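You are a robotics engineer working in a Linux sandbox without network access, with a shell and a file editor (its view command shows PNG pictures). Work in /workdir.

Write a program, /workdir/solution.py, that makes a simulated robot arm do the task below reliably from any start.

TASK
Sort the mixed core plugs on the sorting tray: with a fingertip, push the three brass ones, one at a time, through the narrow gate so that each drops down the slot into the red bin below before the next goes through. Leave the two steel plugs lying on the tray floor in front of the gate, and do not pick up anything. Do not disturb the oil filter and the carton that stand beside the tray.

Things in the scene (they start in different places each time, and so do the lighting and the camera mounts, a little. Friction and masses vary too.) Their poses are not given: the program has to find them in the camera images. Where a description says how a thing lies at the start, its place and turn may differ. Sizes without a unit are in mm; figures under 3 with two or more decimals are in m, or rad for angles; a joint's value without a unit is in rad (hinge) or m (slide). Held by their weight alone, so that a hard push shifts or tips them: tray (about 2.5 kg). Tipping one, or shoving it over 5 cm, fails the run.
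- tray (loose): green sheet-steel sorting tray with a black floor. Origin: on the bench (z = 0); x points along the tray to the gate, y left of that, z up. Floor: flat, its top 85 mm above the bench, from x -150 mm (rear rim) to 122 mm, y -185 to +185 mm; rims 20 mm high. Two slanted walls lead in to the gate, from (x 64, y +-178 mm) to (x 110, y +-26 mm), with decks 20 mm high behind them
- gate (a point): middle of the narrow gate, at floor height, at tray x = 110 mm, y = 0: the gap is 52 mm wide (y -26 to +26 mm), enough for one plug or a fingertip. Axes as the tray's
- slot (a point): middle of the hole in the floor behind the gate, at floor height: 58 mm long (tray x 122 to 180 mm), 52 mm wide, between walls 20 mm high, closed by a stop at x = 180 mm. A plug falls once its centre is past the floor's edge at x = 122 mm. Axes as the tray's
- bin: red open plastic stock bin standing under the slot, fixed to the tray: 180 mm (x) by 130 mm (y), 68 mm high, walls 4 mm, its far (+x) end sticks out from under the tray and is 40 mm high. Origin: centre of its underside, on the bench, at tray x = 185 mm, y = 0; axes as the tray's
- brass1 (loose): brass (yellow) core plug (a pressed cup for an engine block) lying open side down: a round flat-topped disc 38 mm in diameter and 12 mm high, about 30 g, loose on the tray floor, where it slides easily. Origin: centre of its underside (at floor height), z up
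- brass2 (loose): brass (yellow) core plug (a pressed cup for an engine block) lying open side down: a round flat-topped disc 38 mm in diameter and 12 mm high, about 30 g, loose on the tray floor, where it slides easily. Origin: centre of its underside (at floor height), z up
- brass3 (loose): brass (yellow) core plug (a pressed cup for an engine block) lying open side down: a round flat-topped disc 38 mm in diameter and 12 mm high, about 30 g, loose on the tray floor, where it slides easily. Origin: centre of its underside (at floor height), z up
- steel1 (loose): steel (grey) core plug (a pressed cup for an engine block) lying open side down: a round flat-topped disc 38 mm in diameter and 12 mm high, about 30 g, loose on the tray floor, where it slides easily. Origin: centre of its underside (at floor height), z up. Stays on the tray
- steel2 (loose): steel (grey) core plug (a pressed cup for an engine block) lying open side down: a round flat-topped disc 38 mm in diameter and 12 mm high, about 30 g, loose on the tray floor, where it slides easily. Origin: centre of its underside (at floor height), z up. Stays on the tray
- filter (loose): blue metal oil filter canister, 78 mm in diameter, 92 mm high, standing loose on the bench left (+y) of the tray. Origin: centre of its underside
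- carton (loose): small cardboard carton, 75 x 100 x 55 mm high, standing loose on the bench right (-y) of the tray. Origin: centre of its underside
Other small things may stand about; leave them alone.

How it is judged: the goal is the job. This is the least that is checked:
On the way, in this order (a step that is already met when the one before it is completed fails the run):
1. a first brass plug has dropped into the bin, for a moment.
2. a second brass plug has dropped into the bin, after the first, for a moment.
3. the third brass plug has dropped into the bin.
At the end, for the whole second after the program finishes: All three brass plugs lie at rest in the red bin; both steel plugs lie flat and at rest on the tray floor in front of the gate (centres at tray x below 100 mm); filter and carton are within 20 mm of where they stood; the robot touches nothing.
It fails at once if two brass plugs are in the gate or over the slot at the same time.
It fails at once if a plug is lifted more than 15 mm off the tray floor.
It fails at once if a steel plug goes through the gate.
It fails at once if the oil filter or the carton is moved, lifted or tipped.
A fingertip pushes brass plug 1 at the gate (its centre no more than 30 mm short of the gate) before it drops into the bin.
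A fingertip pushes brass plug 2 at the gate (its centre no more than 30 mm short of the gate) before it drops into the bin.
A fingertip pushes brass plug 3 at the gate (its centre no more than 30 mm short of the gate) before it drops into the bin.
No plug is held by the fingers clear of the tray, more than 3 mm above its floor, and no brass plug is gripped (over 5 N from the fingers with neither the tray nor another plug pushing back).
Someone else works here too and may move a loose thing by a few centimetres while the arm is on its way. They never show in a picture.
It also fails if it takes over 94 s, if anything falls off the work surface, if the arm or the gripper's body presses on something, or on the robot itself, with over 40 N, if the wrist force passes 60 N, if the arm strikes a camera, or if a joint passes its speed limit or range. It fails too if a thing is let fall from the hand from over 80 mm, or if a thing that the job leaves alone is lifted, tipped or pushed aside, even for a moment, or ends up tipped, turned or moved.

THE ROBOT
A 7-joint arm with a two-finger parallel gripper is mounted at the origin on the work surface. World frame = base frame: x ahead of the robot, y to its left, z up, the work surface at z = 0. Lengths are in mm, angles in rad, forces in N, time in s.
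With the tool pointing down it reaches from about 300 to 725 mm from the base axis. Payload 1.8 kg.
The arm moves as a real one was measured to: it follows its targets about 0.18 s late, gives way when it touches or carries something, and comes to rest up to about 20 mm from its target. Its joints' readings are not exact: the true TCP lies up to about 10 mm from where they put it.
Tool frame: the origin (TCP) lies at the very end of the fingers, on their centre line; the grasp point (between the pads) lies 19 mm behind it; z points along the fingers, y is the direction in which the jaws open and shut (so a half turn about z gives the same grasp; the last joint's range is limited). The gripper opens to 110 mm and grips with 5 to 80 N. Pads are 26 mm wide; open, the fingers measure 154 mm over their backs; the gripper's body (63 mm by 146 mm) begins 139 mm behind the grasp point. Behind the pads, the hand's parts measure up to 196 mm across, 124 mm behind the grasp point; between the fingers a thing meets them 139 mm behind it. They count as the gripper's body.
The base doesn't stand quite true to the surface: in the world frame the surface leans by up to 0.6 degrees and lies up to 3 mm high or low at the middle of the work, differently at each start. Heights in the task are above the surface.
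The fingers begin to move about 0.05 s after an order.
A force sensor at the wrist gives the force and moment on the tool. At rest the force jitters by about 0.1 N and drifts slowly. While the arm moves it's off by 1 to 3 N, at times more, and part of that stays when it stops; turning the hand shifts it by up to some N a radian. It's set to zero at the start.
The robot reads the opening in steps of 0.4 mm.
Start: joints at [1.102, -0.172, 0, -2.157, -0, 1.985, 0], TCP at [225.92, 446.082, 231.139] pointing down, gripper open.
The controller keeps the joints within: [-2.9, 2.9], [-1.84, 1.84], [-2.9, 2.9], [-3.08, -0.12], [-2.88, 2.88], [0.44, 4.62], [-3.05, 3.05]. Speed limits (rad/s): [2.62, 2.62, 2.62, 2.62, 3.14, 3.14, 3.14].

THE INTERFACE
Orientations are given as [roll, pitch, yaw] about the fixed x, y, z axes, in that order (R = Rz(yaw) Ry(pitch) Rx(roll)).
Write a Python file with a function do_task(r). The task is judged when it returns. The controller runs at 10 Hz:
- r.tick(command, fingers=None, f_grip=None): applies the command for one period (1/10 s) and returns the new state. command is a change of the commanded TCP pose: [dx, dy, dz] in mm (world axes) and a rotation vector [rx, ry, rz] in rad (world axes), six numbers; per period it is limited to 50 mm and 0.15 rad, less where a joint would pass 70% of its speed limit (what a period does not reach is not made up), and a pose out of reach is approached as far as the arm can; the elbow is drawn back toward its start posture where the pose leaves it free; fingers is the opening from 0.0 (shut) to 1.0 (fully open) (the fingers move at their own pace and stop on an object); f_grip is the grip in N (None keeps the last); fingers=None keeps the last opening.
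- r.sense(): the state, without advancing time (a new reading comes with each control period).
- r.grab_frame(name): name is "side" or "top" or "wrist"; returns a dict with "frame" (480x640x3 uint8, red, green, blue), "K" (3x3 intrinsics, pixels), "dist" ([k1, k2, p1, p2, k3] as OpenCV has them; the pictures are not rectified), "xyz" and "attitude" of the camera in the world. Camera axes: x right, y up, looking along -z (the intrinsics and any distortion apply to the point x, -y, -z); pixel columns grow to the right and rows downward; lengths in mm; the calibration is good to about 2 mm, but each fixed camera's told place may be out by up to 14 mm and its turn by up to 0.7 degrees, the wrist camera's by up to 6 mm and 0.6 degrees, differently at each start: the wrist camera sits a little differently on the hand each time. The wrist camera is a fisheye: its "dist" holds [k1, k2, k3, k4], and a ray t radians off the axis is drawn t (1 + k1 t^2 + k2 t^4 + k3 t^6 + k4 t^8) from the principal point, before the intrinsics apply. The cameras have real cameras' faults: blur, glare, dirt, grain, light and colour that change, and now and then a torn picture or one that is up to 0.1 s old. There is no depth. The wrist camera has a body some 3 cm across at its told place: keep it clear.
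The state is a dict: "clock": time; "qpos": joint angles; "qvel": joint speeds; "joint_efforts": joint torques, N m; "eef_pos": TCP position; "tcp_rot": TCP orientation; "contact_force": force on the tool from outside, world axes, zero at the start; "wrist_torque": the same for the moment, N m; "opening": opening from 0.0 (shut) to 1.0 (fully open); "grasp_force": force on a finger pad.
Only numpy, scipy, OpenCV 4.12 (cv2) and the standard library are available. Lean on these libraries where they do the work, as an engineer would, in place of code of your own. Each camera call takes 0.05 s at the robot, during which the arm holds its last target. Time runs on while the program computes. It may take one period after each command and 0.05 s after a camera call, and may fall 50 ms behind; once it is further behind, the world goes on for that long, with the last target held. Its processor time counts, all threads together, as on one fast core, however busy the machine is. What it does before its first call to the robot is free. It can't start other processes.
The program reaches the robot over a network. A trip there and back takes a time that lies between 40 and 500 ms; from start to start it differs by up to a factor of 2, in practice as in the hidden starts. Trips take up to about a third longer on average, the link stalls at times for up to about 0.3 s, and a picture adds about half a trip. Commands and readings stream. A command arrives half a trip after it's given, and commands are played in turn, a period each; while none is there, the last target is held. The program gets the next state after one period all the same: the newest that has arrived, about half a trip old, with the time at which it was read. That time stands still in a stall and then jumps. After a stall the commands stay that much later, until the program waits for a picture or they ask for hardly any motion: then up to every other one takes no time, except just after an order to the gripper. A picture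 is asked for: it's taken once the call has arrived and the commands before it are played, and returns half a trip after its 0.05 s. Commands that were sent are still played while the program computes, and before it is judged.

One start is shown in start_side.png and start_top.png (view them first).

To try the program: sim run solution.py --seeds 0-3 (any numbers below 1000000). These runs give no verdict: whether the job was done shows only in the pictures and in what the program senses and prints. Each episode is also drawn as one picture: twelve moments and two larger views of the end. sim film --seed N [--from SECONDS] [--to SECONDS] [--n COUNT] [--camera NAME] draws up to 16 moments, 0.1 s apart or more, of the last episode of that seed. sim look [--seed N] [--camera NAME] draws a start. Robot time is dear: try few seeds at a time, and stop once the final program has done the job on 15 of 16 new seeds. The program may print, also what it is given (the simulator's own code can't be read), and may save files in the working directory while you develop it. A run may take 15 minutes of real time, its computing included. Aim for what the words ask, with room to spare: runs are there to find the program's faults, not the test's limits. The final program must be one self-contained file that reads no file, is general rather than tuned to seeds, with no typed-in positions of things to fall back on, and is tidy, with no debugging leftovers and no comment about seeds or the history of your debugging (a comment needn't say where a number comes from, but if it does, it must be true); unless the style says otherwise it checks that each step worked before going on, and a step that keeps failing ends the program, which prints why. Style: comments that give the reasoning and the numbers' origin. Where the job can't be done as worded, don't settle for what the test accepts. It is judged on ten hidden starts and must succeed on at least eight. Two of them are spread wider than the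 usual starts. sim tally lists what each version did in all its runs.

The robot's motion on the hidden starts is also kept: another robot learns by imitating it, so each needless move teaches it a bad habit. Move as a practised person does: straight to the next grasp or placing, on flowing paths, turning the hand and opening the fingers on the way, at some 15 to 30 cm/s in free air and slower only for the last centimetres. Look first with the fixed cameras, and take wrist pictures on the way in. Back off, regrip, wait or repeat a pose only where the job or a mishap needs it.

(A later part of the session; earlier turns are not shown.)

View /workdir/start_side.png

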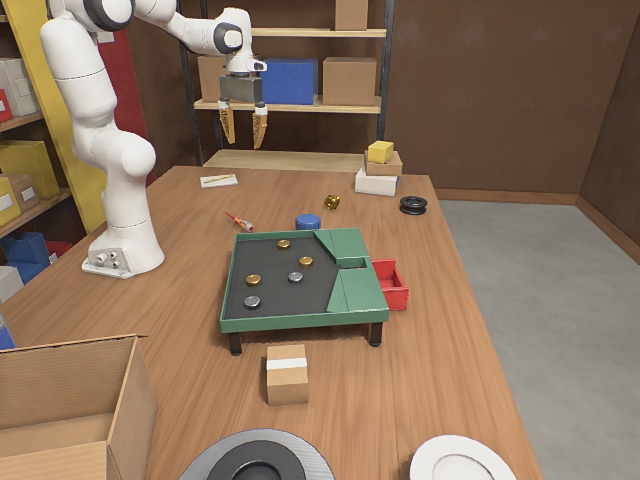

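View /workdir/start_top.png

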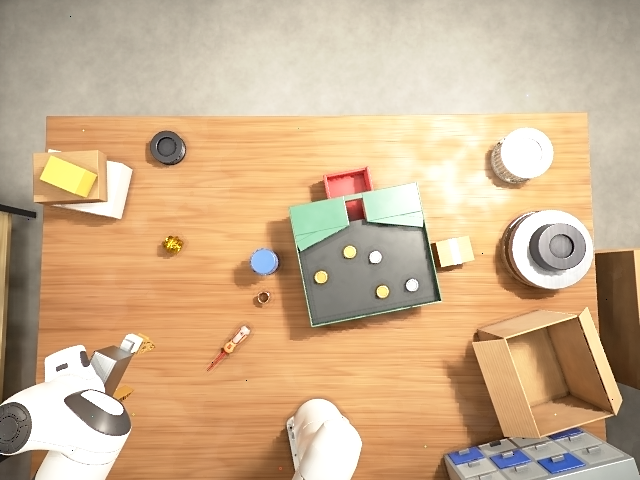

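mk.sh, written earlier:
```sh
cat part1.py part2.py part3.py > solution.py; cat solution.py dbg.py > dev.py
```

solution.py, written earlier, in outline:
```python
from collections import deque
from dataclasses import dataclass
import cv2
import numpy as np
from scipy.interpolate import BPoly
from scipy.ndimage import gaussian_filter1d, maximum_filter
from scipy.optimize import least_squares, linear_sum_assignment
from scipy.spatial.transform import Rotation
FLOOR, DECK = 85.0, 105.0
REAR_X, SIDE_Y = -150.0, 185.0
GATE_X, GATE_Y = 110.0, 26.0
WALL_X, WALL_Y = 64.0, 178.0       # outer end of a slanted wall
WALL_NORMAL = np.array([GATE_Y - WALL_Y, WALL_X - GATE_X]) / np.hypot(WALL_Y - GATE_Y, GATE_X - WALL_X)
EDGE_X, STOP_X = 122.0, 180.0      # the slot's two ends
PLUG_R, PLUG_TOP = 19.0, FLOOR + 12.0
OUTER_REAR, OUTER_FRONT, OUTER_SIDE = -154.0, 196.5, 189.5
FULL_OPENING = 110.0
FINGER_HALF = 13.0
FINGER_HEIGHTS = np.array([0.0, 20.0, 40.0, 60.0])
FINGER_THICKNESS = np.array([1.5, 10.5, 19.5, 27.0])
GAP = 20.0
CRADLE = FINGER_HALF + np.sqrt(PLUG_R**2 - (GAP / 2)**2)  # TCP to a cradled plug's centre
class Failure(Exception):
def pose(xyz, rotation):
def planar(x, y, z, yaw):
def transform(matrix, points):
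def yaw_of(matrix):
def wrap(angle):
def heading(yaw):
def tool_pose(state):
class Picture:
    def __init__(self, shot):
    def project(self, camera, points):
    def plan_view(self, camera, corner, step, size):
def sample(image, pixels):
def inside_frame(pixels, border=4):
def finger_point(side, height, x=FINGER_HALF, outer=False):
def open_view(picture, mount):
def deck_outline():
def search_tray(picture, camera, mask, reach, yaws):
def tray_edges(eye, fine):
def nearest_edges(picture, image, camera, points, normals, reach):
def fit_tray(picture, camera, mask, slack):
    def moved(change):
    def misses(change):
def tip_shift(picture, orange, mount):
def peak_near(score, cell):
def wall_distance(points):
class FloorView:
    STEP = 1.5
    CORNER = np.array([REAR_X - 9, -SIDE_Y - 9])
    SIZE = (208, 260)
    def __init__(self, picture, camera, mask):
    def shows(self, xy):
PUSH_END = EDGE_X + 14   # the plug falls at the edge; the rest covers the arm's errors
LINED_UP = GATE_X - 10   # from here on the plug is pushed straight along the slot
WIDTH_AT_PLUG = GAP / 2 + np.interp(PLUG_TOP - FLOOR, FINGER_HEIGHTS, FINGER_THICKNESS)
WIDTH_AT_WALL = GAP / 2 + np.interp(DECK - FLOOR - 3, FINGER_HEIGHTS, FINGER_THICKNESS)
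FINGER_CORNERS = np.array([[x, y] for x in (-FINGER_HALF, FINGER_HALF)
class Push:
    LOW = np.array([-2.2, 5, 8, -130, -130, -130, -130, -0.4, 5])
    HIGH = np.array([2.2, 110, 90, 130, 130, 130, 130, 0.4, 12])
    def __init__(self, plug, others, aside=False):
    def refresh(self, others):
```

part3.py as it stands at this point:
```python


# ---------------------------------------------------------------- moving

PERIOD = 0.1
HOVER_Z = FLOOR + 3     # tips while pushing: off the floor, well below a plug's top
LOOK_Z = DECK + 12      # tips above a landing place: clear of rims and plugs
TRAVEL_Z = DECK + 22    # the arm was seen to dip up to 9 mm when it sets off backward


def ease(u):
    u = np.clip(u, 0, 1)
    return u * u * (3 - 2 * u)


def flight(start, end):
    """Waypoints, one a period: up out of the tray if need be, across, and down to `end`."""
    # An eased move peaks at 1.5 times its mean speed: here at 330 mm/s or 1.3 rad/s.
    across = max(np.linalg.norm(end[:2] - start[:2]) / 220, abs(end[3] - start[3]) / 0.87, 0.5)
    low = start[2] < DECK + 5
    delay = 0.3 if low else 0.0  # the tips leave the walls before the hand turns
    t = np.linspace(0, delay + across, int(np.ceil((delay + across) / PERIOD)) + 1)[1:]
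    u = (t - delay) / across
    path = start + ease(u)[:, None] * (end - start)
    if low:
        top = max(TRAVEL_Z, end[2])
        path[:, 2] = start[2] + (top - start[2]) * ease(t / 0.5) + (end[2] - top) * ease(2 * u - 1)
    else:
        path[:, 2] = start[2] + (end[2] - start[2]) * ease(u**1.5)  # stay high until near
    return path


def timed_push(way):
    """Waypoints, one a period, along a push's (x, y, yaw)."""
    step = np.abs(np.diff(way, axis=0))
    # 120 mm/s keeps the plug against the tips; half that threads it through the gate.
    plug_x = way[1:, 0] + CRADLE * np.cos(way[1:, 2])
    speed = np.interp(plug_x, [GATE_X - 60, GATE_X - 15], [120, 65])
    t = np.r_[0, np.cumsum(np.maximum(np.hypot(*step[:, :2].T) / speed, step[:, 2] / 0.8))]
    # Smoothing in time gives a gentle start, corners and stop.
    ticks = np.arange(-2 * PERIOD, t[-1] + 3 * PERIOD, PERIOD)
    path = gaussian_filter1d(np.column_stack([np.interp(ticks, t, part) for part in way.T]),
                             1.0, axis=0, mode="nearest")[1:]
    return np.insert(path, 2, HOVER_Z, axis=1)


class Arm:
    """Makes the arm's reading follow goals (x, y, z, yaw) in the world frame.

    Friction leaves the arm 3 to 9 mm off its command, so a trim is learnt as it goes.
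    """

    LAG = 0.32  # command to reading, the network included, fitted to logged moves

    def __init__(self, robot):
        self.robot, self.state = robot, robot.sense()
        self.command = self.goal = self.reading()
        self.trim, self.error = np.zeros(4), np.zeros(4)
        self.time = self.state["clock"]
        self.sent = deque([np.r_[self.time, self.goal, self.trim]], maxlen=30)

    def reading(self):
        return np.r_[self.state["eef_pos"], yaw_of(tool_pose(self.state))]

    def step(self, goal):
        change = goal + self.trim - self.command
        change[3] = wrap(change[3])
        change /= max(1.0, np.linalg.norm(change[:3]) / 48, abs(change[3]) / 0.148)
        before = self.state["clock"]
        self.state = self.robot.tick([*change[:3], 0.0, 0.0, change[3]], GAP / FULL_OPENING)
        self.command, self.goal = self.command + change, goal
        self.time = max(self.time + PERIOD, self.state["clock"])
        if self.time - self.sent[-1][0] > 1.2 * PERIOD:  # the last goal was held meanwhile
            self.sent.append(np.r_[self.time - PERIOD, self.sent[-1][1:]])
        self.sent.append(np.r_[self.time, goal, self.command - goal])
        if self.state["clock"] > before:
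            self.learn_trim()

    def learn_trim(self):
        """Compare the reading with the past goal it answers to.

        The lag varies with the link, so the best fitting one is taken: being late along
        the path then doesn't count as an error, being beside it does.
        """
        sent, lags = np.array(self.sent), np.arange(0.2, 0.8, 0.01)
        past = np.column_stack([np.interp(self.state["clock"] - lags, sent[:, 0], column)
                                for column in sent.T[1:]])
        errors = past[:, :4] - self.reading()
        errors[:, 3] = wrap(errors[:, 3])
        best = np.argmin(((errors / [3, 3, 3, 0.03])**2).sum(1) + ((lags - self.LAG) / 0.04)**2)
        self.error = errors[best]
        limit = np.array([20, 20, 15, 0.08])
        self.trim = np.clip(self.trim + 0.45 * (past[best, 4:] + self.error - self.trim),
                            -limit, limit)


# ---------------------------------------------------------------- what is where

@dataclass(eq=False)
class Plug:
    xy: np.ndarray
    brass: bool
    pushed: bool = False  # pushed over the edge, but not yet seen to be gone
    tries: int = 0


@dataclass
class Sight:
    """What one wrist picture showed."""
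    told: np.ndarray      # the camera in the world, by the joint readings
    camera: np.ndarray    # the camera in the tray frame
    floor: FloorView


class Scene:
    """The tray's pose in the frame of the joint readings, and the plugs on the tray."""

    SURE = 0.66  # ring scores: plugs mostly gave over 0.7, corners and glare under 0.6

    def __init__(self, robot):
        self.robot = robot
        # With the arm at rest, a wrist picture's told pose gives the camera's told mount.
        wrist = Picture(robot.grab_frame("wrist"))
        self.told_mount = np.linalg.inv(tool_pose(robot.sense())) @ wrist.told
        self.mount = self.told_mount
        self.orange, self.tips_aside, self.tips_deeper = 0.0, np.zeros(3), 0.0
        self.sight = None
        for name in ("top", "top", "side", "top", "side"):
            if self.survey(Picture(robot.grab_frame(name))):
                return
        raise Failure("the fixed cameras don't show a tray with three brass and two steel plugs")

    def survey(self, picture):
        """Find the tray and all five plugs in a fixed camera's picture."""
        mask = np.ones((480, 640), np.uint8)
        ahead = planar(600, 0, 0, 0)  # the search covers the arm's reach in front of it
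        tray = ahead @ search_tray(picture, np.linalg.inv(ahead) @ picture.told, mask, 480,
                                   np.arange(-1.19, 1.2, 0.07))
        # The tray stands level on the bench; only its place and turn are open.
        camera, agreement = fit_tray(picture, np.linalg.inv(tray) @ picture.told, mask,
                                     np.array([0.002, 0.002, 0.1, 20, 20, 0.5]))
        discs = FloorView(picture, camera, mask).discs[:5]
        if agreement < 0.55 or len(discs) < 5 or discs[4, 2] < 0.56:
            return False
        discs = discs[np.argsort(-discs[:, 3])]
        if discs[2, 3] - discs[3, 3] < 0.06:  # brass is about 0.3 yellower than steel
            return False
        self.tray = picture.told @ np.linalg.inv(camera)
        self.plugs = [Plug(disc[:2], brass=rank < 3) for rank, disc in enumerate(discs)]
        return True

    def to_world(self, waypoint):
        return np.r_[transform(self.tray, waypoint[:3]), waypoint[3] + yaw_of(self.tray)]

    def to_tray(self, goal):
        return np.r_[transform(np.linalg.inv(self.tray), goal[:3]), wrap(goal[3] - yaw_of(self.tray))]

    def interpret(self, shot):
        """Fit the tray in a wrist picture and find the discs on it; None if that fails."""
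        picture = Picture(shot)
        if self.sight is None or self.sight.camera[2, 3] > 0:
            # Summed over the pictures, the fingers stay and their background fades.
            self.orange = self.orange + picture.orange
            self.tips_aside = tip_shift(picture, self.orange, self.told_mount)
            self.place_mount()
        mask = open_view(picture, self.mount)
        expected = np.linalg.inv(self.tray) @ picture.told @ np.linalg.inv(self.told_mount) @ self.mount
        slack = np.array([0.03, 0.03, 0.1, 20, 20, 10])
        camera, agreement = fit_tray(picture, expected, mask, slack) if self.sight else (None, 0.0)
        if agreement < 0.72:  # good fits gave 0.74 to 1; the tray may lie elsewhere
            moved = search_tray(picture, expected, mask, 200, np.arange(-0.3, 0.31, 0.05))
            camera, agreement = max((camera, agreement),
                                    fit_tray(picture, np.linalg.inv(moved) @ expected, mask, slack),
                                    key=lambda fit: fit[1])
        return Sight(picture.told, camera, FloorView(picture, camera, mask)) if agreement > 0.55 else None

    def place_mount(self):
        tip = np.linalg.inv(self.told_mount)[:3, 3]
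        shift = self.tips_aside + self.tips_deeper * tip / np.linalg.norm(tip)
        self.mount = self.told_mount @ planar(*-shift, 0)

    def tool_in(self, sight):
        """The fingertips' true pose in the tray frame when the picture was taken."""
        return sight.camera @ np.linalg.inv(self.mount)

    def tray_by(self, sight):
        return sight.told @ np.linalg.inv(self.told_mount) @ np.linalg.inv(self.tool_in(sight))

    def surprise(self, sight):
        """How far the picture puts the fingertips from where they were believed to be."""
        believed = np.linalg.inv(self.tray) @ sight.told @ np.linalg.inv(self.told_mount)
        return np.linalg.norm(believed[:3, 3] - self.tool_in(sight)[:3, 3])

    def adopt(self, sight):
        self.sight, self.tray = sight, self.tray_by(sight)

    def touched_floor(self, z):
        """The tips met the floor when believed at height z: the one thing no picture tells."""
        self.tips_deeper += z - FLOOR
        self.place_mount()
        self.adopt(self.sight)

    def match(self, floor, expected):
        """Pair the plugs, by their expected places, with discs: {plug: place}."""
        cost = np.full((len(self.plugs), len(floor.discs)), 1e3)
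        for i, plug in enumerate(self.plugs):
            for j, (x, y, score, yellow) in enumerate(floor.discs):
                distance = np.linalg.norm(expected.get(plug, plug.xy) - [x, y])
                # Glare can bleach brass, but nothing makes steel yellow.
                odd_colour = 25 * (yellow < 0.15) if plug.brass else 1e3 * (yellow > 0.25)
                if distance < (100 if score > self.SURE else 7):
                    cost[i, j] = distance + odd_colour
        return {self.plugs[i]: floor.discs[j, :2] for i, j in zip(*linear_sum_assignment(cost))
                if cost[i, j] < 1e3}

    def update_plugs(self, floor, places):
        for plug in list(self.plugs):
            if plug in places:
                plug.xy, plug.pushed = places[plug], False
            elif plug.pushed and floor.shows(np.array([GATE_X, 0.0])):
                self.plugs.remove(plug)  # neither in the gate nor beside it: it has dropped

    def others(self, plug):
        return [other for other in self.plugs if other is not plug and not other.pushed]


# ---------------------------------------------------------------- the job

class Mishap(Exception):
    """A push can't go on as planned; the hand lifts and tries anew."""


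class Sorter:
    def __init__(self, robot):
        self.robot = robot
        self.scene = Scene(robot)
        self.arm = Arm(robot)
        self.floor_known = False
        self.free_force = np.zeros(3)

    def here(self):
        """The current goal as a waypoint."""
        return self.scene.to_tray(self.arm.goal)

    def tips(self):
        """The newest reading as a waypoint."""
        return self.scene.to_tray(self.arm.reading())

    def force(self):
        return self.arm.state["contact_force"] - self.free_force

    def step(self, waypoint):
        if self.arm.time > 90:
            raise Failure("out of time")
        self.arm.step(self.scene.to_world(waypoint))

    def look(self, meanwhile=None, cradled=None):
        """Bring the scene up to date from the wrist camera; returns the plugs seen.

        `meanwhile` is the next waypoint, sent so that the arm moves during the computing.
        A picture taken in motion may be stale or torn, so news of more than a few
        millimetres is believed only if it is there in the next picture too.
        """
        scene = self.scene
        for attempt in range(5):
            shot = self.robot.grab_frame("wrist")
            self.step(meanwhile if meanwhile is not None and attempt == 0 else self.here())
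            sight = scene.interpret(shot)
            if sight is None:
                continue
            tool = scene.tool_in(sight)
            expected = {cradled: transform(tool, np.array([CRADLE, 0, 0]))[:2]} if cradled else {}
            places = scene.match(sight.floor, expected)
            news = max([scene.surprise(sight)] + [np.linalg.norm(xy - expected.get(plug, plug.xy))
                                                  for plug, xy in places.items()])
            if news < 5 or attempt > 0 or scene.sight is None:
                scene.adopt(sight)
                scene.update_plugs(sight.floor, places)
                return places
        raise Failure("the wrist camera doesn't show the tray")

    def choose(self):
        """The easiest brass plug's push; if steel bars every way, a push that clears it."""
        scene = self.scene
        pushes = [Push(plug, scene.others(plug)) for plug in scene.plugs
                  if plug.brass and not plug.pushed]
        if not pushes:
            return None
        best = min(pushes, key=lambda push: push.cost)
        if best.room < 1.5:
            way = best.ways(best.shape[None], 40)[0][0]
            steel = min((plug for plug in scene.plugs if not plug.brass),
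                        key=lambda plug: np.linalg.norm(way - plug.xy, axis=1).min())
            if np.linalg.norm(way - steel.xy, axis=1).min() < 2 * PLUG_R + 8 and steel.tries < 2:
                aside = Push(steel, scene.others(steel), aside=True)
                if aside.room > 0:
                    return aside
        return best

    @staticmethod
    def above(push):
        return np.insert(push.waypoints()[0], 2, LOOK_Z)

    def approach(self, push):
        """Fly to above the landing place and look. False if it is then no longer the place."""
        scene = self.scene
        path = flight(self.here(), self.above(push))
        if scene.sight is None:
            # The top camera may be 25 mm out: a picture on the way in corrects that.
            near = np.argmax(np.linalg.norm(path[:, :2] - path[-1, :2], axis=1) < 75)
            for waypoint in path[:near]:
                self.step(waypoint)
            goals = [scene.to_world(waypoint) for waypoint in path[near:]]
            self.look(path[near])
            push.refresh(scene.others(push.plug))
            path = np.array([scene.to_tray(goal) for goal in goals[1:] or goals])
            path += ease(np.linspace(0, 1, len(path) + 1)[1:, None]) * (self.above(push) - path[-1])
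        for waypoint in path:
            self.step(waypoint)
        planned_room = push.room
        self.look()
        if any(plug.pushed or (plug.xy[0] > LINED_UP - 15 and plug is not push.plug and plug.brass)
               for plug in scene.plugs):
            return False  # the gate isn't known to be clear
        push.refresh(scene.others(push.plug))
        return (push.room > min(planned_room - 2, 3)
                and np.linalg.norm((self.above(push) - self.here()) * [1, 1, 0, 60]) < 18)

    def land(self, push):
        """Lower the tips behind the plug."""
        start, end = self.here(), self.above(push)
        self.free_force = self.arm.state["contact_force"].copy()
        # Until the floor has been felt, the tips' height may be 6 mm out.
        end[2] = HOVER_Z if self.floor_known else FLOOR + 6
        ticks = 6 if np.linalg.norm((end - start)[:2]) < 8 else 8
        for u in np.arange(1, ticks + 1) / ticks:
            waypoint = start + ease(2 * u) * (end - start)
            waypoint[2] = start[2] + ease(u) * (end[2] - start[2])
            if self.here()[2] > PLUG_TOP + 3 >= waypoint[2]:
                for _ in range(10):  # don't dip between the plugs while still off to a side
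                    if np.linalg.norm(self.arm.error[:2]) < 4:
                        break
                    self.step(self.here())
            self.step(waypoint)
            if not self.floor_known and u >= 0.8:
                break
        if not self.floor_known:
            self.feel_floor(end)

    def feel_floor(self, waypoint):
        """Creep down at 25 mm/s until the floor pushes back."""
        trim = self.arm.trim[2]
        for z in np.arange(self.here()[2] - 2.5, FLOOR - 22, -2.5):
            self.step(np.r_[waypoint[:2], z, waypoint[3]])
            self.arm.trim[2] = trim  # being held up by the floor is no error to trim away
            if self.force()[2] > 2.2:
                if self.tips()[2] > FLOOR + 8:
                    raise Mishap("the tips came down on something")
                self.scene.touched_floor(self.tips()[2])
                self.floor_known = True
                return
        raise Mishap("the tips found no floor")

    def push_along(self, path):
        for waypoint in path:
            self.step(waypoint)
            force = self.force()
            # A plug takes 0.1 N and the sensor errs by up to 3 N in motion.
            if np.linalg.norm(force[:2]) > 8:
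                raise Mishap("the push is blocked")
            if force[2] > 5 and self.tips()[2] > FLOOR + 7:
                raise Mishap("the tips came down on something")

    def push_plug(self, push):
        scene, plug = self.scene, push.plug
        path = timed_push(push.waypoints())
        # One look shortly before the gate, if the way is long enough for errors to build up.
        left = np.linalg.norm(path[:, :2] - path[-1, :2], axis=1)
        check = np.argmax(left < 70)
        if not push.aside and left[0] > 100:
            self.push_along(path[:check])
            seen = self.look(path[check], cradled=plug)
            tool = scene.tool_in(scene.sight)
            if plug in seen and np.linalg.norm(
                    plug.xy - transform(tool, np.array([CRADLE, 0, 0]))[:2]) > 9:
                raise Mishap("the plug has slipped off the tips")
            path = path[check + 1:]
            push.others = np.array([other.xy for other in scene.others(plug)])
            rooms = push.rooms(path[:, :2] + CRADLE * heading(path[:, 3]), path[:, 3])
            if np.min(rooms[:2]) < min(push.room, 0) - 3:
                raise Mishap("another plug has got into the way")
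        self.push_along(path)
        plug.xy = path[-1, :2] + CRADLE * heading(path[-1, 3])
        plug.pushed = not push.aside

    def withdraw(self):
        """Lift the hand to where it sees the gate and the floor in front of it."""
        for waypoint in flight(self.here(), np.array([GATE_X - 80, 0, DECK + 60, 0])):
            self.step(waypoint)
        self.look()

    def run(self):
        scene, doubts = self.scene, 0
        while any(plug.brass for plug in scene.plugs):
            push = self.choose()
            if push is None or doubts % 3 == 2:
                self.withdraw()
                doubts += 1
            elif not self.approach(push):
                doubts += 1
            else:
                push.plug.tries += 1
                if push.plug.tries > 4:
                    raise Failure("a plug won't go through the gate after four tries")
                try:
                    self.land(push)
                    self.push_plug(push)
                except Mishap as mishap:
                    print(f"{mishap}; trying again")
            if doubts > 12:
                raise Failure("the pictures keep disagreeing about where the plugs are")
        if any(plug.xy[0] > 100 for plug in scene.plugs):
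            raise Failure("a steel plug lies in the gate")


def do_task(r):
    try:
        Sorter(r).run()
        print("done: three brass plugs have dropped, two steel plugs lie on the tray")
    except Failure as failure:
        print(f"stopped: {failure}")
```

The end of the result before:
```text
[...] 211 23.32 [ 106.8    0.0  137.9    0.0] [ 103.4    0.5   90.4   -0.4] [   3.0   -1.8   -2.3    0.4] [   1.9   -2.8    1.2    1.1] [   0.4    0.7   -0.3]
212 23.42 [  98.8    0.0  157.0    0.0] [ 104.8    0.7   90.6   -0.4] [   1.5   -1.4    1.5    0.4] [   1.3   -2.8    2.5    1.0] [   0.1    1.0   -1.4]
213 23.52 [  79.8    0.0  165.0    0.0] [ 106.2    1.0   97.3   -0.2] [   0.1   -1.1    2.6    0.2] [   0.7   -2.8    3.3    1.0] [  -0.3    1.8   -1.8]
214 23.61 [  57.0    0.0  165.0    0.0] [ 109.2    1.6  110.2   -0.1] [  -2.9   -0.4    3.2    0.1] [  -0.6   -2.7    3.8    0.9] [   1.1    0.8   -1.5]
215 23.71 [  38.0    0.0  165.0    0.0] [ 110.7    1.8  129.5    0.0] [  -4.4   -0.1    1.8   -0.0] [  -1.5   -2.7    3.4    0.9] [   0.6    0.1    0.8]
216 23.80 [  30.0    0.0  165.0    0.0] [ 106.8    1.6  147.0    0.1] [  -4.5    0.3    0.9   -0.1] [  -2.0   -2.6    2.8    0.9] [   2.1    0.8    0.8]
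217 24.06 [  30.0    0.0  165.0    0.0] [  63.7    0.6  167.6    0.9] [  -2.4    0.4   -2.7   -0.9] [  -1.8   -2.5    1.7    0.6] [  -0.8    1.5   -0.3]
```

```bash
cd /workdir; cat > t7.py <<'E'
import numpy as np,pickle,glob
from scipy.spatial.transform import Rotation as R
from scipy.optimize import least_squares
np.set_printoptions(precision=3,suppress=True,linewidth=200)
DH=[(0,333,0),(0,0,-1),(0,316,1),(82.5,0,1),(-82.5,384,-1),(0,0,1),(88,0,1)]
def fk(q,L):
    n=len(q);M=np.tile(np.eye(3),(n,1,1));o=np.zeros((n,3));O=[];Z=[]
    for k,(a,d,al) in enumerate(DH):
        o=o+M[:,:,0]*a;M=M@R.from_euler('x',al*np.pi/2).as_matrix();o=o+M[:,:,2]*d;M=M@R.from_euler('z',q[:,k]).as_matrix();O.append(o);Z.append(M[:,:,2])
    p=o+M[:,:,2]*L
    return p,M,np.stack([np.c_[np.cross(z,p-o)/1000,z] for z,o in zip(Z,O)],2)
dt=.01;g=np.arange(.5,12.2,dt);QT=[];QM=[];JJ=[];JF=[]
for fn in sorted(glob.glob('d/p2_*')):
    log,pics,T=pickle.load(open(fn,'rb'))
    t=np.array([l[2]['clock'] for l in log]);c=np.array([[*l[0],l[1]] for l in log]);q=np.array([l[2]['qpos'] for l in log]);qd=np.array([l[2]['qvel'] for l in log])
    p,M,_=fk(q[:1],0);L=(log[0][2]['eef_pos']-p[0])@M[0,:,2]
    pi=sorted({p[3] for p in pics})+[len(log)];ts=t.copy()
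    for a,b in zip(pi[:-1],pi[1:]):
        if b>a: k=np.arange(b-a)*.1;ts[a:b]=np.median(t[a:b]-k)+k
    from scipy.interpolate import CubicHermiteSpline as H
    u=np.r_[True,np.diff(t)>0];S=H(t[u],q[u],qd[u]);qt=S(np.clip(ts+.3,t[0],t[-1]))
    for _ in range(4):
        p,M,J=fk(qt,L);e=np.c_[(c[:,:3]+[0,0,1.1]-p)/1000,(R.from_euler('xyz',np.c_[np.full(len(t),np.pi),0*t,c[:,3]])*R.from_matrix(M).inv()).as_rotvec()]
        qt=qt+(np.linalg.pinv(J)@e[...,None])[...,0]
    tt=np.c_[ts-.0999,ts].ravel();cc=np.stack([np.r_[qt[:1],qt[:-1]],qt],1).reshape(-1,7)
    QT.append((tt,cc));qm=S(np.clip(g,t[0],t[-1]));QM.append(qm);JJ.append(fk(qm,L)[2]);JF.append(fk(qm,107)[2])
print(L);QM=np.array(QM);JJ=np.array(JJ);JF=np.array(JF)
def sim(X,Jk):
    B=len(X);Y=np.exp(X[:,8:]);Kq,Dq,fc,Mq=Y[:,:7],Y[:,7:14],Y[:,14:21],Y[:,21:28]
    Kx=np.repeat(Y[:,28:30],3,1);Dx=np.repeat(Y[:,30:32],3,1);Mx=np.repeat(np.c_[Y[:,32],0*Y[:,32]],3,1)
    qt=np.array([[np.array([np.interp(g-x[i],tt,cc[:,k]) for k in range(7)]).T for i,(tt,cc) in enumerate(QT)] for x in X])
    q=np.tile(QM[:,0],(B,1,1));v=q*0;out=[];I=np.eye(7)
    for n in range(len(g)):
        if n%5==0:
            J=Jk[:,n];f=lambda d,x:d[:,None,:,None]*I+(J.transpose(0,2,1)[None]*x[:,None,None,:])@J
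            K,D,M=f(Kq,Kx),f(Dq,Dx),f(Mq,Mx);A=M/dt+D+K*dt
        b=(M@v[...,None])/dt+K@(qt[:,:,n]-q)[...,None]
        for _ in range(2): v=np.linalg.solve(A+(fc[:,None]/np.sqrt(v*v+.004**2))[...,None]*I,b)[...,0]
        q=q+v*dt
        if n%10==0 and g[n]>2.5:out.append((JJ[:,n]@(q-QM[:,n])[...,None])[...,0]*[1000,1000,1000,200,200,100])
    return np.array(out).transpose(1,0,2,3)
x0=np.r_[[.12]*8,np.log([40,30,50,25,35,25,10,4,6,5,5,3,2,1,.6,.8,.6,1,.8,.6,.3,.3,.5,.3,.3,.1,.1,.1,400,15,37,2,3])]
for Jk in (JF,):
    F=lambda X:np.c_[sim(X,Jk).reshape(len(X),-1),(X-x0)[:,8:]*3]
    def jac(x):r=F(np.vstack([x,x+np.eye(len(x))*2e-3]));return (r[1:]-r[0]).T/2e-3
    f=least_squares(lambda x:F(x[None])[0],x0,jac,loss='soft_l1',max_nfev=18,x_scale=np.r_[[.05]*8,[1]*33]);y=np.exp(f.x[8:])
    print(f.cost,f.x[:8],'\nKq',y[:7],'\nDq',y[7:14],'\nfc',y[14:21],'\nM',y[21:28],y[28:]);r=sim(f.x[None],Jk).reshape(-1,6);print(r.std(0),np.median(abs(r),0),r.mean(0))
    np.save('d/arm.npy',f.x)
    for n in (400,600,800):
        J=Jk[1,n];K=np.diag(y[:7])+J.T@np.diag(np.repeat(y[28:30],3))@J;print(QM[1,n]);print((JJ[1,n]@np.linalg.solve(K,np.diag(y[14:21]))*1000).round(1))
E
time OMP_NUM_THREADS=1 python3 t7.py
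```

```text
348.2999999999999
3525.1278029479327 [0.104 0.114 0.121 0.101 0.122 0.114 0.109 0.128] 
Kq [ 72.139 475.427  45.37   28.671  23.386  13.309  11.592] 
Dq [ 13.951 111.586   7.768   6.496   0.792   1.226   1.173] 
fc [0.614 2.976 0.448 0.903 0.579 0.524 0.49 ] 
M [ 0.398 11.629  0.141  0.239  0.111  0.092  0.083] [147.625   9.655   7.961   1.604   3.054]
[2.031 2.285 2.872 0.47  0.814 0.963] [0.632 0.574 2.479 0.331 0.532 0.311] [ 0.463 -0.088  3.354  0.255 -0.511 -0.219]
[ 0.332 -0.023 -0.187 -2.273 -0.024  2.231  0.885]
[[ -0.2   0.7  -0.3   3.8  -0.7   5.4  -0.1]
 [  1.7  -0.1   1.9   0.5   4.2   0.9   0.6]
 [ -0.   -1.7   0.    5.   -0.1  -0.8  -0. ]
 [  0.1  -1.1  -0.    0.2  14.2   3.   -3.7]
 [  0.    1.5   0.   -3.1   2.2 -18.5  -0.9]
 [  1.8  -0.1   2.   -0.1  -6.3   0.3 -19.9]]
[ 0.05   0.297 -0.147 -1.861  0.03   2.172  0.247]
[[  0.1   0.9   0.2   3.4   0.4   5.6   0.1]
 [  1.5  -0.2   2.2  -0.1   4.   -0.6   0.7]
 [  0.   -1.9  -0.1   5.2  -0.1  -0.6   0. ]
 [ -0.8  -0.6   1.3  -0.3  14.8  -2.1  -2.6]
 [  0.1   1.1  -0.1  -3.3  -1.7 -18.6  -0.1]
 [  1.4  -0.1   1.8   0.2  -5.6   0.3 -20.5]]
[-0.136 -0.136 -0.113 -2.405 -0.01   2.24  -0.772]
[[  0.4   0.6   0.4   3.7   1.    5.3   0.1]
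 [  1.7  -0.3   1.8  -1.    4.2  -1.3   0.5]
 [ -0.   -1.6   0.    5.    0.   -0.8   0. ]
 [  0.4  -0.1  -0.6  -0.9  13.8  -4.5  -4.1]
 [ -0.1   2.    0.1  -2.9  -3.3 -18.2   1.2]
 [  2.   -0.1   2.1  -0.1  -6.4  -0.1 -19.8]]

real	0m12.523s
user	0m12.289s
sys	0m0.159s
```

```bash
cd /workdir; sed -i 's/b=(M@v\[...,None\])\/dt+K@(qt\[:,:,n\]-q)\[...,None\]/b=(M@v[...,None])\/dt+K@(qt[:,:,n]-q)[...,None]-(Y[:,33,None,None]*J[None,:,2,:])[...,None]/; s/400,15,37,2,3\]/400,15,37,2,3,1]/; s/\[1\]\*33/[1]*34/; s/(X-x0)\[:,8:\]\*3/(X-x0)[:,8:]*5/; s/max_nfev=18/max_nfev=30/' t7.py; OMP_NUM_THREADS=1 python3 t7.py
```

```text
348.2999999999999
1594.586600956517 [0.106 0.117 0.125 0.105 0.124 0.118 0.113 0.131] 
Kq [44.063  5.937 50.561 27.59  36.43   7.313 16.938] 
Dq [6.141 2.304 5.151 6.038 0.804 0.06  1.576] 
fc [0.416 0.597 0.602 0.801 0.954 0.47  0.777] 
M [0.428 0.469 0.279 0.358 0.097 0.016 0.106] [287.977  17.687  32.722   2.895   3.974   1.654]
[2.047 2.393 0.897 0.413 0.546 0.961] [0.67  0.621 0.491 0.336 0.382 0.346] [-0.325 -0.092  0.102  0.184 -0.054 -0.269]
[ 0.332 -0.023 -0.187 -2.273 -0.024  2.231  0.885]
[[ -0.2   2.4  -0.2   2.7  -0.5   5.1  -0.2]
 [  1.1  -0.1   1.3   0.    4.2   0.7   0.8]
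 [  0.   -3.1   0.    1.1  -0.3  -1.9   0.1]
 [  0.1  -2.2  -0.1  -2.1  14.3   2.3  -4. ]
 [  0.    1.8   0.    3.6   2.4 -16.5  -1. ]
 [  1.   -0.2   1.2  -0.3  -5.8   0.2 -19.2]]
[ 0.05   0.297 -0.147 -1.861  0.03   2.172  0.247]
[[  0.    2.2   0.1   2.8   0.6   5.1   0. ]
 [  0.8  -0.5   1.5  -0.4   3.9  -0.6   0.8]
 [  0.   -2.8  -0.    0.8  -0.3  -1.5   0. ]
 [ -0.8  -1.1   1.6  -0.7  14.9  -2.   -3. ]
 [  0.    0.9  -0.2   3.   -1.7 -16.7  -0.1]
 [  0.7  -0.1   1.2  -0.1  -5.2   0.3 -19.8]]
[-0.136 -0.136 -0.113 -2.405 -0.01   2.24  -0.772]
[[  0.3   2.2   0.3   2.5   1.1   5.    0.1]
 [  1.1  -0.8   1.1  -0.9   4.2  -1.3   0.8]
 [  0.   -3.2   0.    1.2  -0.1  -2.    0.1]
 [  0.4  -0.6  -0.8   0.1  14.   -4.2  -4.4]
 [ -0.1   2.9   0.2   4.2  -3.3 -15.9   1.2]
 [  1.2  -0.2   1.3  -0.1  -5.9  -0.2 -19. ]]
```

```bash
cd /workdir; python3 - <<'E'
s=open('part3.py').read()
a=s.index("class Arm:");b=s.index("    def learn_trim")
s=s[:a]+'''def main_joints(goal):
    """Base, shoulder, elbow, wrist and hand angles, up to constants, for a tool pointing down.

    The lengths are a Franka arm's, which reproduce this robot's readings.
    """
    upper, fore = np.hypot(316, 82.5), np.hypot(384, 82.5)
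    out, up = np.hypot(*goal[:2]) - 88, goal[2] + 348 - 333
    span, rise = min(np.hypot(out, up), upper + fore - 1), np.arctan2(up, out)
    upper_rise = rise + np.arccos((span**2 + upper**2 - fore**2) / (2 * span * upper))
    fore_rise = rise - np.arccos((span**2 + fore**2 - upper**2) / (2 * span * fore))
    base = np.arctan2(goal[1], goal[0])
    return np.array([base, -upper_rise, fore_rise - upper_rise, -fore_rise, base - goal[3]])


class Arm:
    """Makes the arm's reading follow goals (x, y, z, yaw) in the world frame.

    Friction leaves the soft arm up to 10 mm behind its command, on a side that changes
    whenever a joint turns back. That much is added in advance, and the rest is trimmed
    away from the readings.
    """

    # Both fitted to logged moves. LAG is from command to reading, the network included.
    # FRICTION is the lead each main joint needs to turn forward: outward, sideways, up
    # (mm), then about these three axes (rad).
    LAG = 0.32
    FRICTION = np.array([[0.0, 2.3, 0.0, 0.0, 0.0, 0.002],
                         [2.3, 0.0, -3.1, 0.0, 0.002, 0.0],
                         [2.7, 0.0, 1.1, 0.0, 0.004, 0.0],
                         [5.1, 0.0, -1.9, 0.0, -0.0165, 0.0],
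                         [0.0, 0.8, 0.0, -0.004, 0.0, -0.0195]])
    GAIN=0.45;FF=0.9;TH=0.002;SL=0.04;FAST=1e9

    def __init__(self, robot):
        self.robot, self.state = robot, robot.sense()
        self.goal = self.reading()
        self.command = np.insert(self.goal, 3, [0.0, 0.0])  # x, y, z and three turns
        self.turning = np.zeros(5)  # each main joint's last direction, -1 to 1
        self.trim, self.error = np.zeros(4), np.zeros(4)
        self.time = self.state["clock"]
        self.sent = deque([np.r_[self.time, self.goal, self.trim]], maxlen=30)

    def reading(self):
        return np.r_[self.state["eef_pos"], yaw_of(tool_pose(self.state))]

    def step(self, goal):
        joints = main_joints(goal)
        turned = wrap(joints - main_joints(self.goal))
        self.turning = np.clip(self.turning + turned / self.TH, -1, 1)
        # Friction varies from start to start; too little lead is safer than too much.
        lead = transform(planar(0, 0, 0, joints[0]), (self.FF * self.turning @ self.FRICTION).reshape(2, 3))
        change = np.insert(goal + self.trim, 3, [0.0, 0.0]) + lead.ravel() - self.command
        change[5] = wrap(change[5])
        change /= max(1.0, np.linalg.norm(change[:3]) / 49, np.linalg.norm(change[3:]) / 0.149)
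        before = self.state["clock"]
        self.state = self.robot.tick(change, GAP / FULL_OPENING)
        self.command, self.goal = self.command + change, goal
        self.time = max(self.time + PERIOD, self.state["clock"])
        if self.time - self.sent[-1][0] > 1.2 * PERIOD:  # the last goal was held meanwhile
            self.sent.append(np.r_[self.time - PERIOD, self.sent[-1][1:]])
        self.sent.append(np.r_[self.time, goal, self.trim])
        if self.state["clock"] > before:
            self.learn_trim()

'''+s[b:]
s=s.replace("self.trim + 0.45 * (","self.trim + gain * (").replace("self.LAG) / 0.04","self.LAG) / self.SL").replace("        limit = np.array([20","""        # Errors at speed come from inertia and are gone when the arm slows down.
        speed = np.linalg.norm(past[max(best - 5, 0), :3] - past[max(best - 5, 0) + 10, :3]) / 0.1
        gain = self.GAIN / (1 + (speed / self.FAST)**4)
        limit = np.array([20""").replace("past[max(best - 5, 0), :3] - past[max(best - 5, 0) + 10, :3]) / 0.1","np.gradient(past[:, :3], lags, axis=0)[best])")
open('part3.py','w').write(s)
E
sh mk.sh; cat > t8.py <<'E'
exec(open('t7.py').read().split('dt=.01')[0])
import solution as S,sys
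X=np.load('d/arm.npy');Y=np.exp(X[8:]);L=348.3;Q0=np.array([1.102,-.172,0,-2.157,0,1.985,0])
def fk1(q):
    M=np.eye(3);o=np.zeros(3);O=[];Z=[]
    for (a,d,al),t in zip(DH,q):
        o=o+M[:,0]*a
        if al:M=M@np.array([[1,0,0],[0,0,-al],[0,al,0]])
        o=o+M[:,2]*d;c,s=np.cos(t),np.sin(t);M=M@np.array([[c,-s,0],[s,c,0],[0,0,1]]);O.append(o);Z.append(M[:,2])
    p=o+M[:,2]*L;O=np.array(O);Z=np.array(Z)
    return p,M,np.c_[np.cross(Z,p-O)/1000,Z].T,np.c_[np.cross(Z,o+M[:,2]*107-O)/1000,Z].T
class Fake:
    def __init__(s,rng):
        s.q=Q0.copy();s.v=0*Q0;s.qt=Q0.copy();s.p,s.M=fk1(Q0)[:2];s.t=0;s.fc=Y[14:21]*rng.uniform(.75,1.25,7);s.buf=[Q0]*int(rng.integers(10,15));s.tr=[]
    def sense(s):
        p,M=fk1(s.q)[:2];return dict(clock=s.t,eef_pos=p,tcp_rot=R.from_matrix(M).as_euler('xyz'))
    def run(s,n,new):
        old=s.qt;s.qt=new;_,_,Jt,J=fk1(s.q);f=lambda d,x:np.diag(d)+J.T@np.diag(x)@J
        K,D,M=f(Y[:7],np.repeat(Y[28:30],3)),f(Y[7:14],np.repeat(Y[30:32],3)),f(Y[21:28],np.repeat([Y[32],0],3));A=M/.01+D+K*.01
        for i in range(n):
            s.buf.append(old+(new-old)*(i+1)/n);b=M@s.v/.01+K@(s.buf.pop(0)-s.q)-Y[33]*J[2]
            for _ in range(2):s.v=np.linalg.solve(A+np.diag(s.fc/np.sqrt(s.v**2+.004**2)),b)
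            s.q=s.q+s.v*.01;s.t+=.01
    def tick(s,c,f):
        s.p=s.p+c[:3];s.M=R.from_rotvec(c[3:]).as_matrix()@s.M;q=s.qt
        for k in range(2):
            p,M,J,_=fk1(q);Ji=np.linalg.pinv(J);q=q+Ji@np.r_[(s.p-p)/1000,R.from_matrix(s.M@M.T).as_rotvec()]+(np.eye(7)-Ji@J)@(Q0-q)*.05*(k==0)
        s.run(10,q);return s.sense()
class P:
    def __init__(s,xy):s.xy=np.array(xy)
rng=np.random.default_rng(0);cases=[]
for i in range(10):
    Lp=[]
    while len(Lp)<5:
        p=rng.uniform([-100,-135],[30,135])
        if all(np.linalg.norm(p-q)>65 for q in Lp):Lp.append(p)
    pl=[P(p) for p in Lp];cases.append((S.planar(rng.uniform(460,560),rng.uniform(-100,200),0,rng.uniform(-.4,.4)),[S.Push(pl[k],pl[k+1:]).waypoints() for k in range(3)]))
def ev(**kw):
    for k,v in kw.items():setattr(S.Arm,k,v)
    land=[];lat=[];zmax=[];zmin=[];end=[];hov=[]
    for i,(T,W) in enumerate(cases):
        f=Fake(np.random.default_rng(i));a=S.Arm(f);Ti=np.linalg.inv(T);y=S.yaw_of(T)
        tw=lambda w:np.r_[S.transform(T,w[:3]),w[3]+y];tt=lambda g:np.r_[S.transform(Ti,g[:3]),g[3]-y]
        for w in W:
            top=np.insert(w[0],2,S.LOOK_Z)
            for p in S.flight(tt(a.goal),top):a.step(tw(p))
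            f.run(17,f.qt);a.step(a.goal);tr=[]
            for u in np.arange(1,7)/6:
                a.step(tw(top+S.ease(u)*np.array([0,0,S.HOVER_Z-S.LOOK_Z,0])));tr.append(tt(a.reading()))
                if u==.5:hov.append(np.hypot(*a.error[:2]))
            path=S.timed_push(w);ck=np.argmax(np.linalg.norm(path[:,:2]-path[-1,:2],axis=1)<70)
            for k,p in enumerate(path):
                if k==ck:f.run(17,f.qt)
                a.step(tw(p));tr.append(tt(a.reading()))
            tr=np.array(tr);k=np.argmax(tr[:,2]<100);land.append(np.linalg.norm(tr[k,:2]-w[0,:2]));m=tr[11:]
            d=np.vstack([np.linspace(w[j,:2],w[j+1,:2],20) for j in range(len(w)-1)])
            lat.append(np.linalg.norm(m[:,None,:2]-d,axis=2).min(1).max());zmax.append(m[:,2].max()-88);zmin.append(m[:,2].min()-88)
    print(kw,*['%s %.1f/%.1f'%(n,np.mean(np.abs(v)),np.max(np.abs(v))) for n,v in dict(hov=hov,land=land,lat=lat,zmax=zmax,zmin=zmin).items()],flush=True)
B=dict(FF=.9,GAIN=.45,TH=.002,SL=.04,FAST=1e9)
if __name__=='__main__':
  for d in eval(sys.argv[1]):ev(**{**B,**d})
E
export OMP_NUM_THREADS=1; python3 t8.py "[dict(FF=0),{},dict(FF=.7)]" & python3 t8.py "[dict(FAST=150),dict(FAST=150,GAIN=.25),dict(FAST=150,GAIN=.8)]" & python3 t8.py "[dict(FAST=150,TH=.006),dict(FAST=150,TH=.0007),dict(FAST=150,SL=.015)]" & python3 t8.py "[dict(FAST=100),dict(FAST=150,FF=1.1),dict(FAST=150,FF=.7)]"; wait
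```

```text
{'FF': 0, 'GAIN': 0.45, 'TH': 0.002, 'SL': 0.04, 'FAST': 1000000000.0} hov 8.0/19.4 land 3.8/8.1 lat 5.8/11.5 zmax 3.1/7.5 zmin 3.7/5.8
{'FF': 0.9, 'GAIN': 0.45, 'TH': 0.002, 'SL': 0.04, 'FAST': 100} hov 4.3/9.6 land 2.2/8.5 lat 5.6/12.6 zmax 3.7/7.2 zmin 1.7/3.9
{'FF': 0.9, 'GAIN': 0.45, 'TH': 0.002, 'SL': 0.04, 'FAST': 150} hov 4.5/11.8 land 2.5/9.5 lat 5.6/12.6 zmax 3.7/7.0 zmin 2.1/3.9
{'FF': 0.9, 'GAIN': 0.45, 'TH': 0.006, 'SL': 0.04, 'FAST': 150} hov 4.5/13.0 land 2.5/9.6 lat 5.3/13.0 zmax 3.9/8.8 zmin 2.0/3.9
{'FF': 0.9, 'GAIN': 0.45, 'TH': 0.002, 'SL': 0.04, 'FAST': 1000000000.0} hov 6.8/17.6 land 3.1/11.0 lat 5.3/12.5 zmax 3.8/7.0 zmin 2.2/4.0
{'FF': 1.1, 'GAIN': 0.45, 'TH': 0.002, 'SL': 0.04, 'FAST': 150} hov 4.6/11.4 land 2.8/8.7 lat 6.2/12.4 zmax 4.2/6.3 zmin 2.0/4.3
{'FF': 0.9, 'GAIN': 0.25, 'TH': 0.002, 'SL': 0.04, 'FAST': 150} hov 4.5/11.0 land 2.3/9.3 lat 5.7/13.1 zmax 3.7/7.3 zmin 1.7/3.9
{'FF': 0.9, 'GAIN': 0.45, 'TH': 0.0007, 'SL': 0.04, 'FAST': 150} hov 4.6/12.0 land 2.4/9.5 lat 5.7/12.4 zmax 3.7/8.0 zmin 2.2/4.2
{'FF': 0.7, 'GAIN': 0.45, 'TH': 0.002, 'SL': 0.04, 'FAST': 1000000000.0} hov 7.0/17.9 land 3.1/10.7 lat 5.1/12.1 zmax 3.6/8.0 zmin 2.5/4.4
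{'FF': 0.7, 'GAIN': 0.45, 'TH': 0.002, 'SL': 0.04, 'FAST': 150} hov 4.6/12.0 land 2.4/9.3 lat 5.4/12.3 zmax 3.5/8.0 zmin 2.4/4.5
{'FF': 0.9, 'GAIN': 0.8, 'TH': 0.002, 'SL': 0.04, 'FAST': 150} hov 4.4/11.9 land 2.6/9.6 lat 5.4/11.8 zmax 3.5/6.4 zmin 2.3/4.3
{'FF': 0.9, 'GAIN': 0.45, 'TH': 0.002, 'SL': 0.015, 'FAST': 150} hov 4.6/11.9 land 2.9/9.3 lat 5.6/12.3 zmax 3.6/6.9 zmin 2.0/4.0
```

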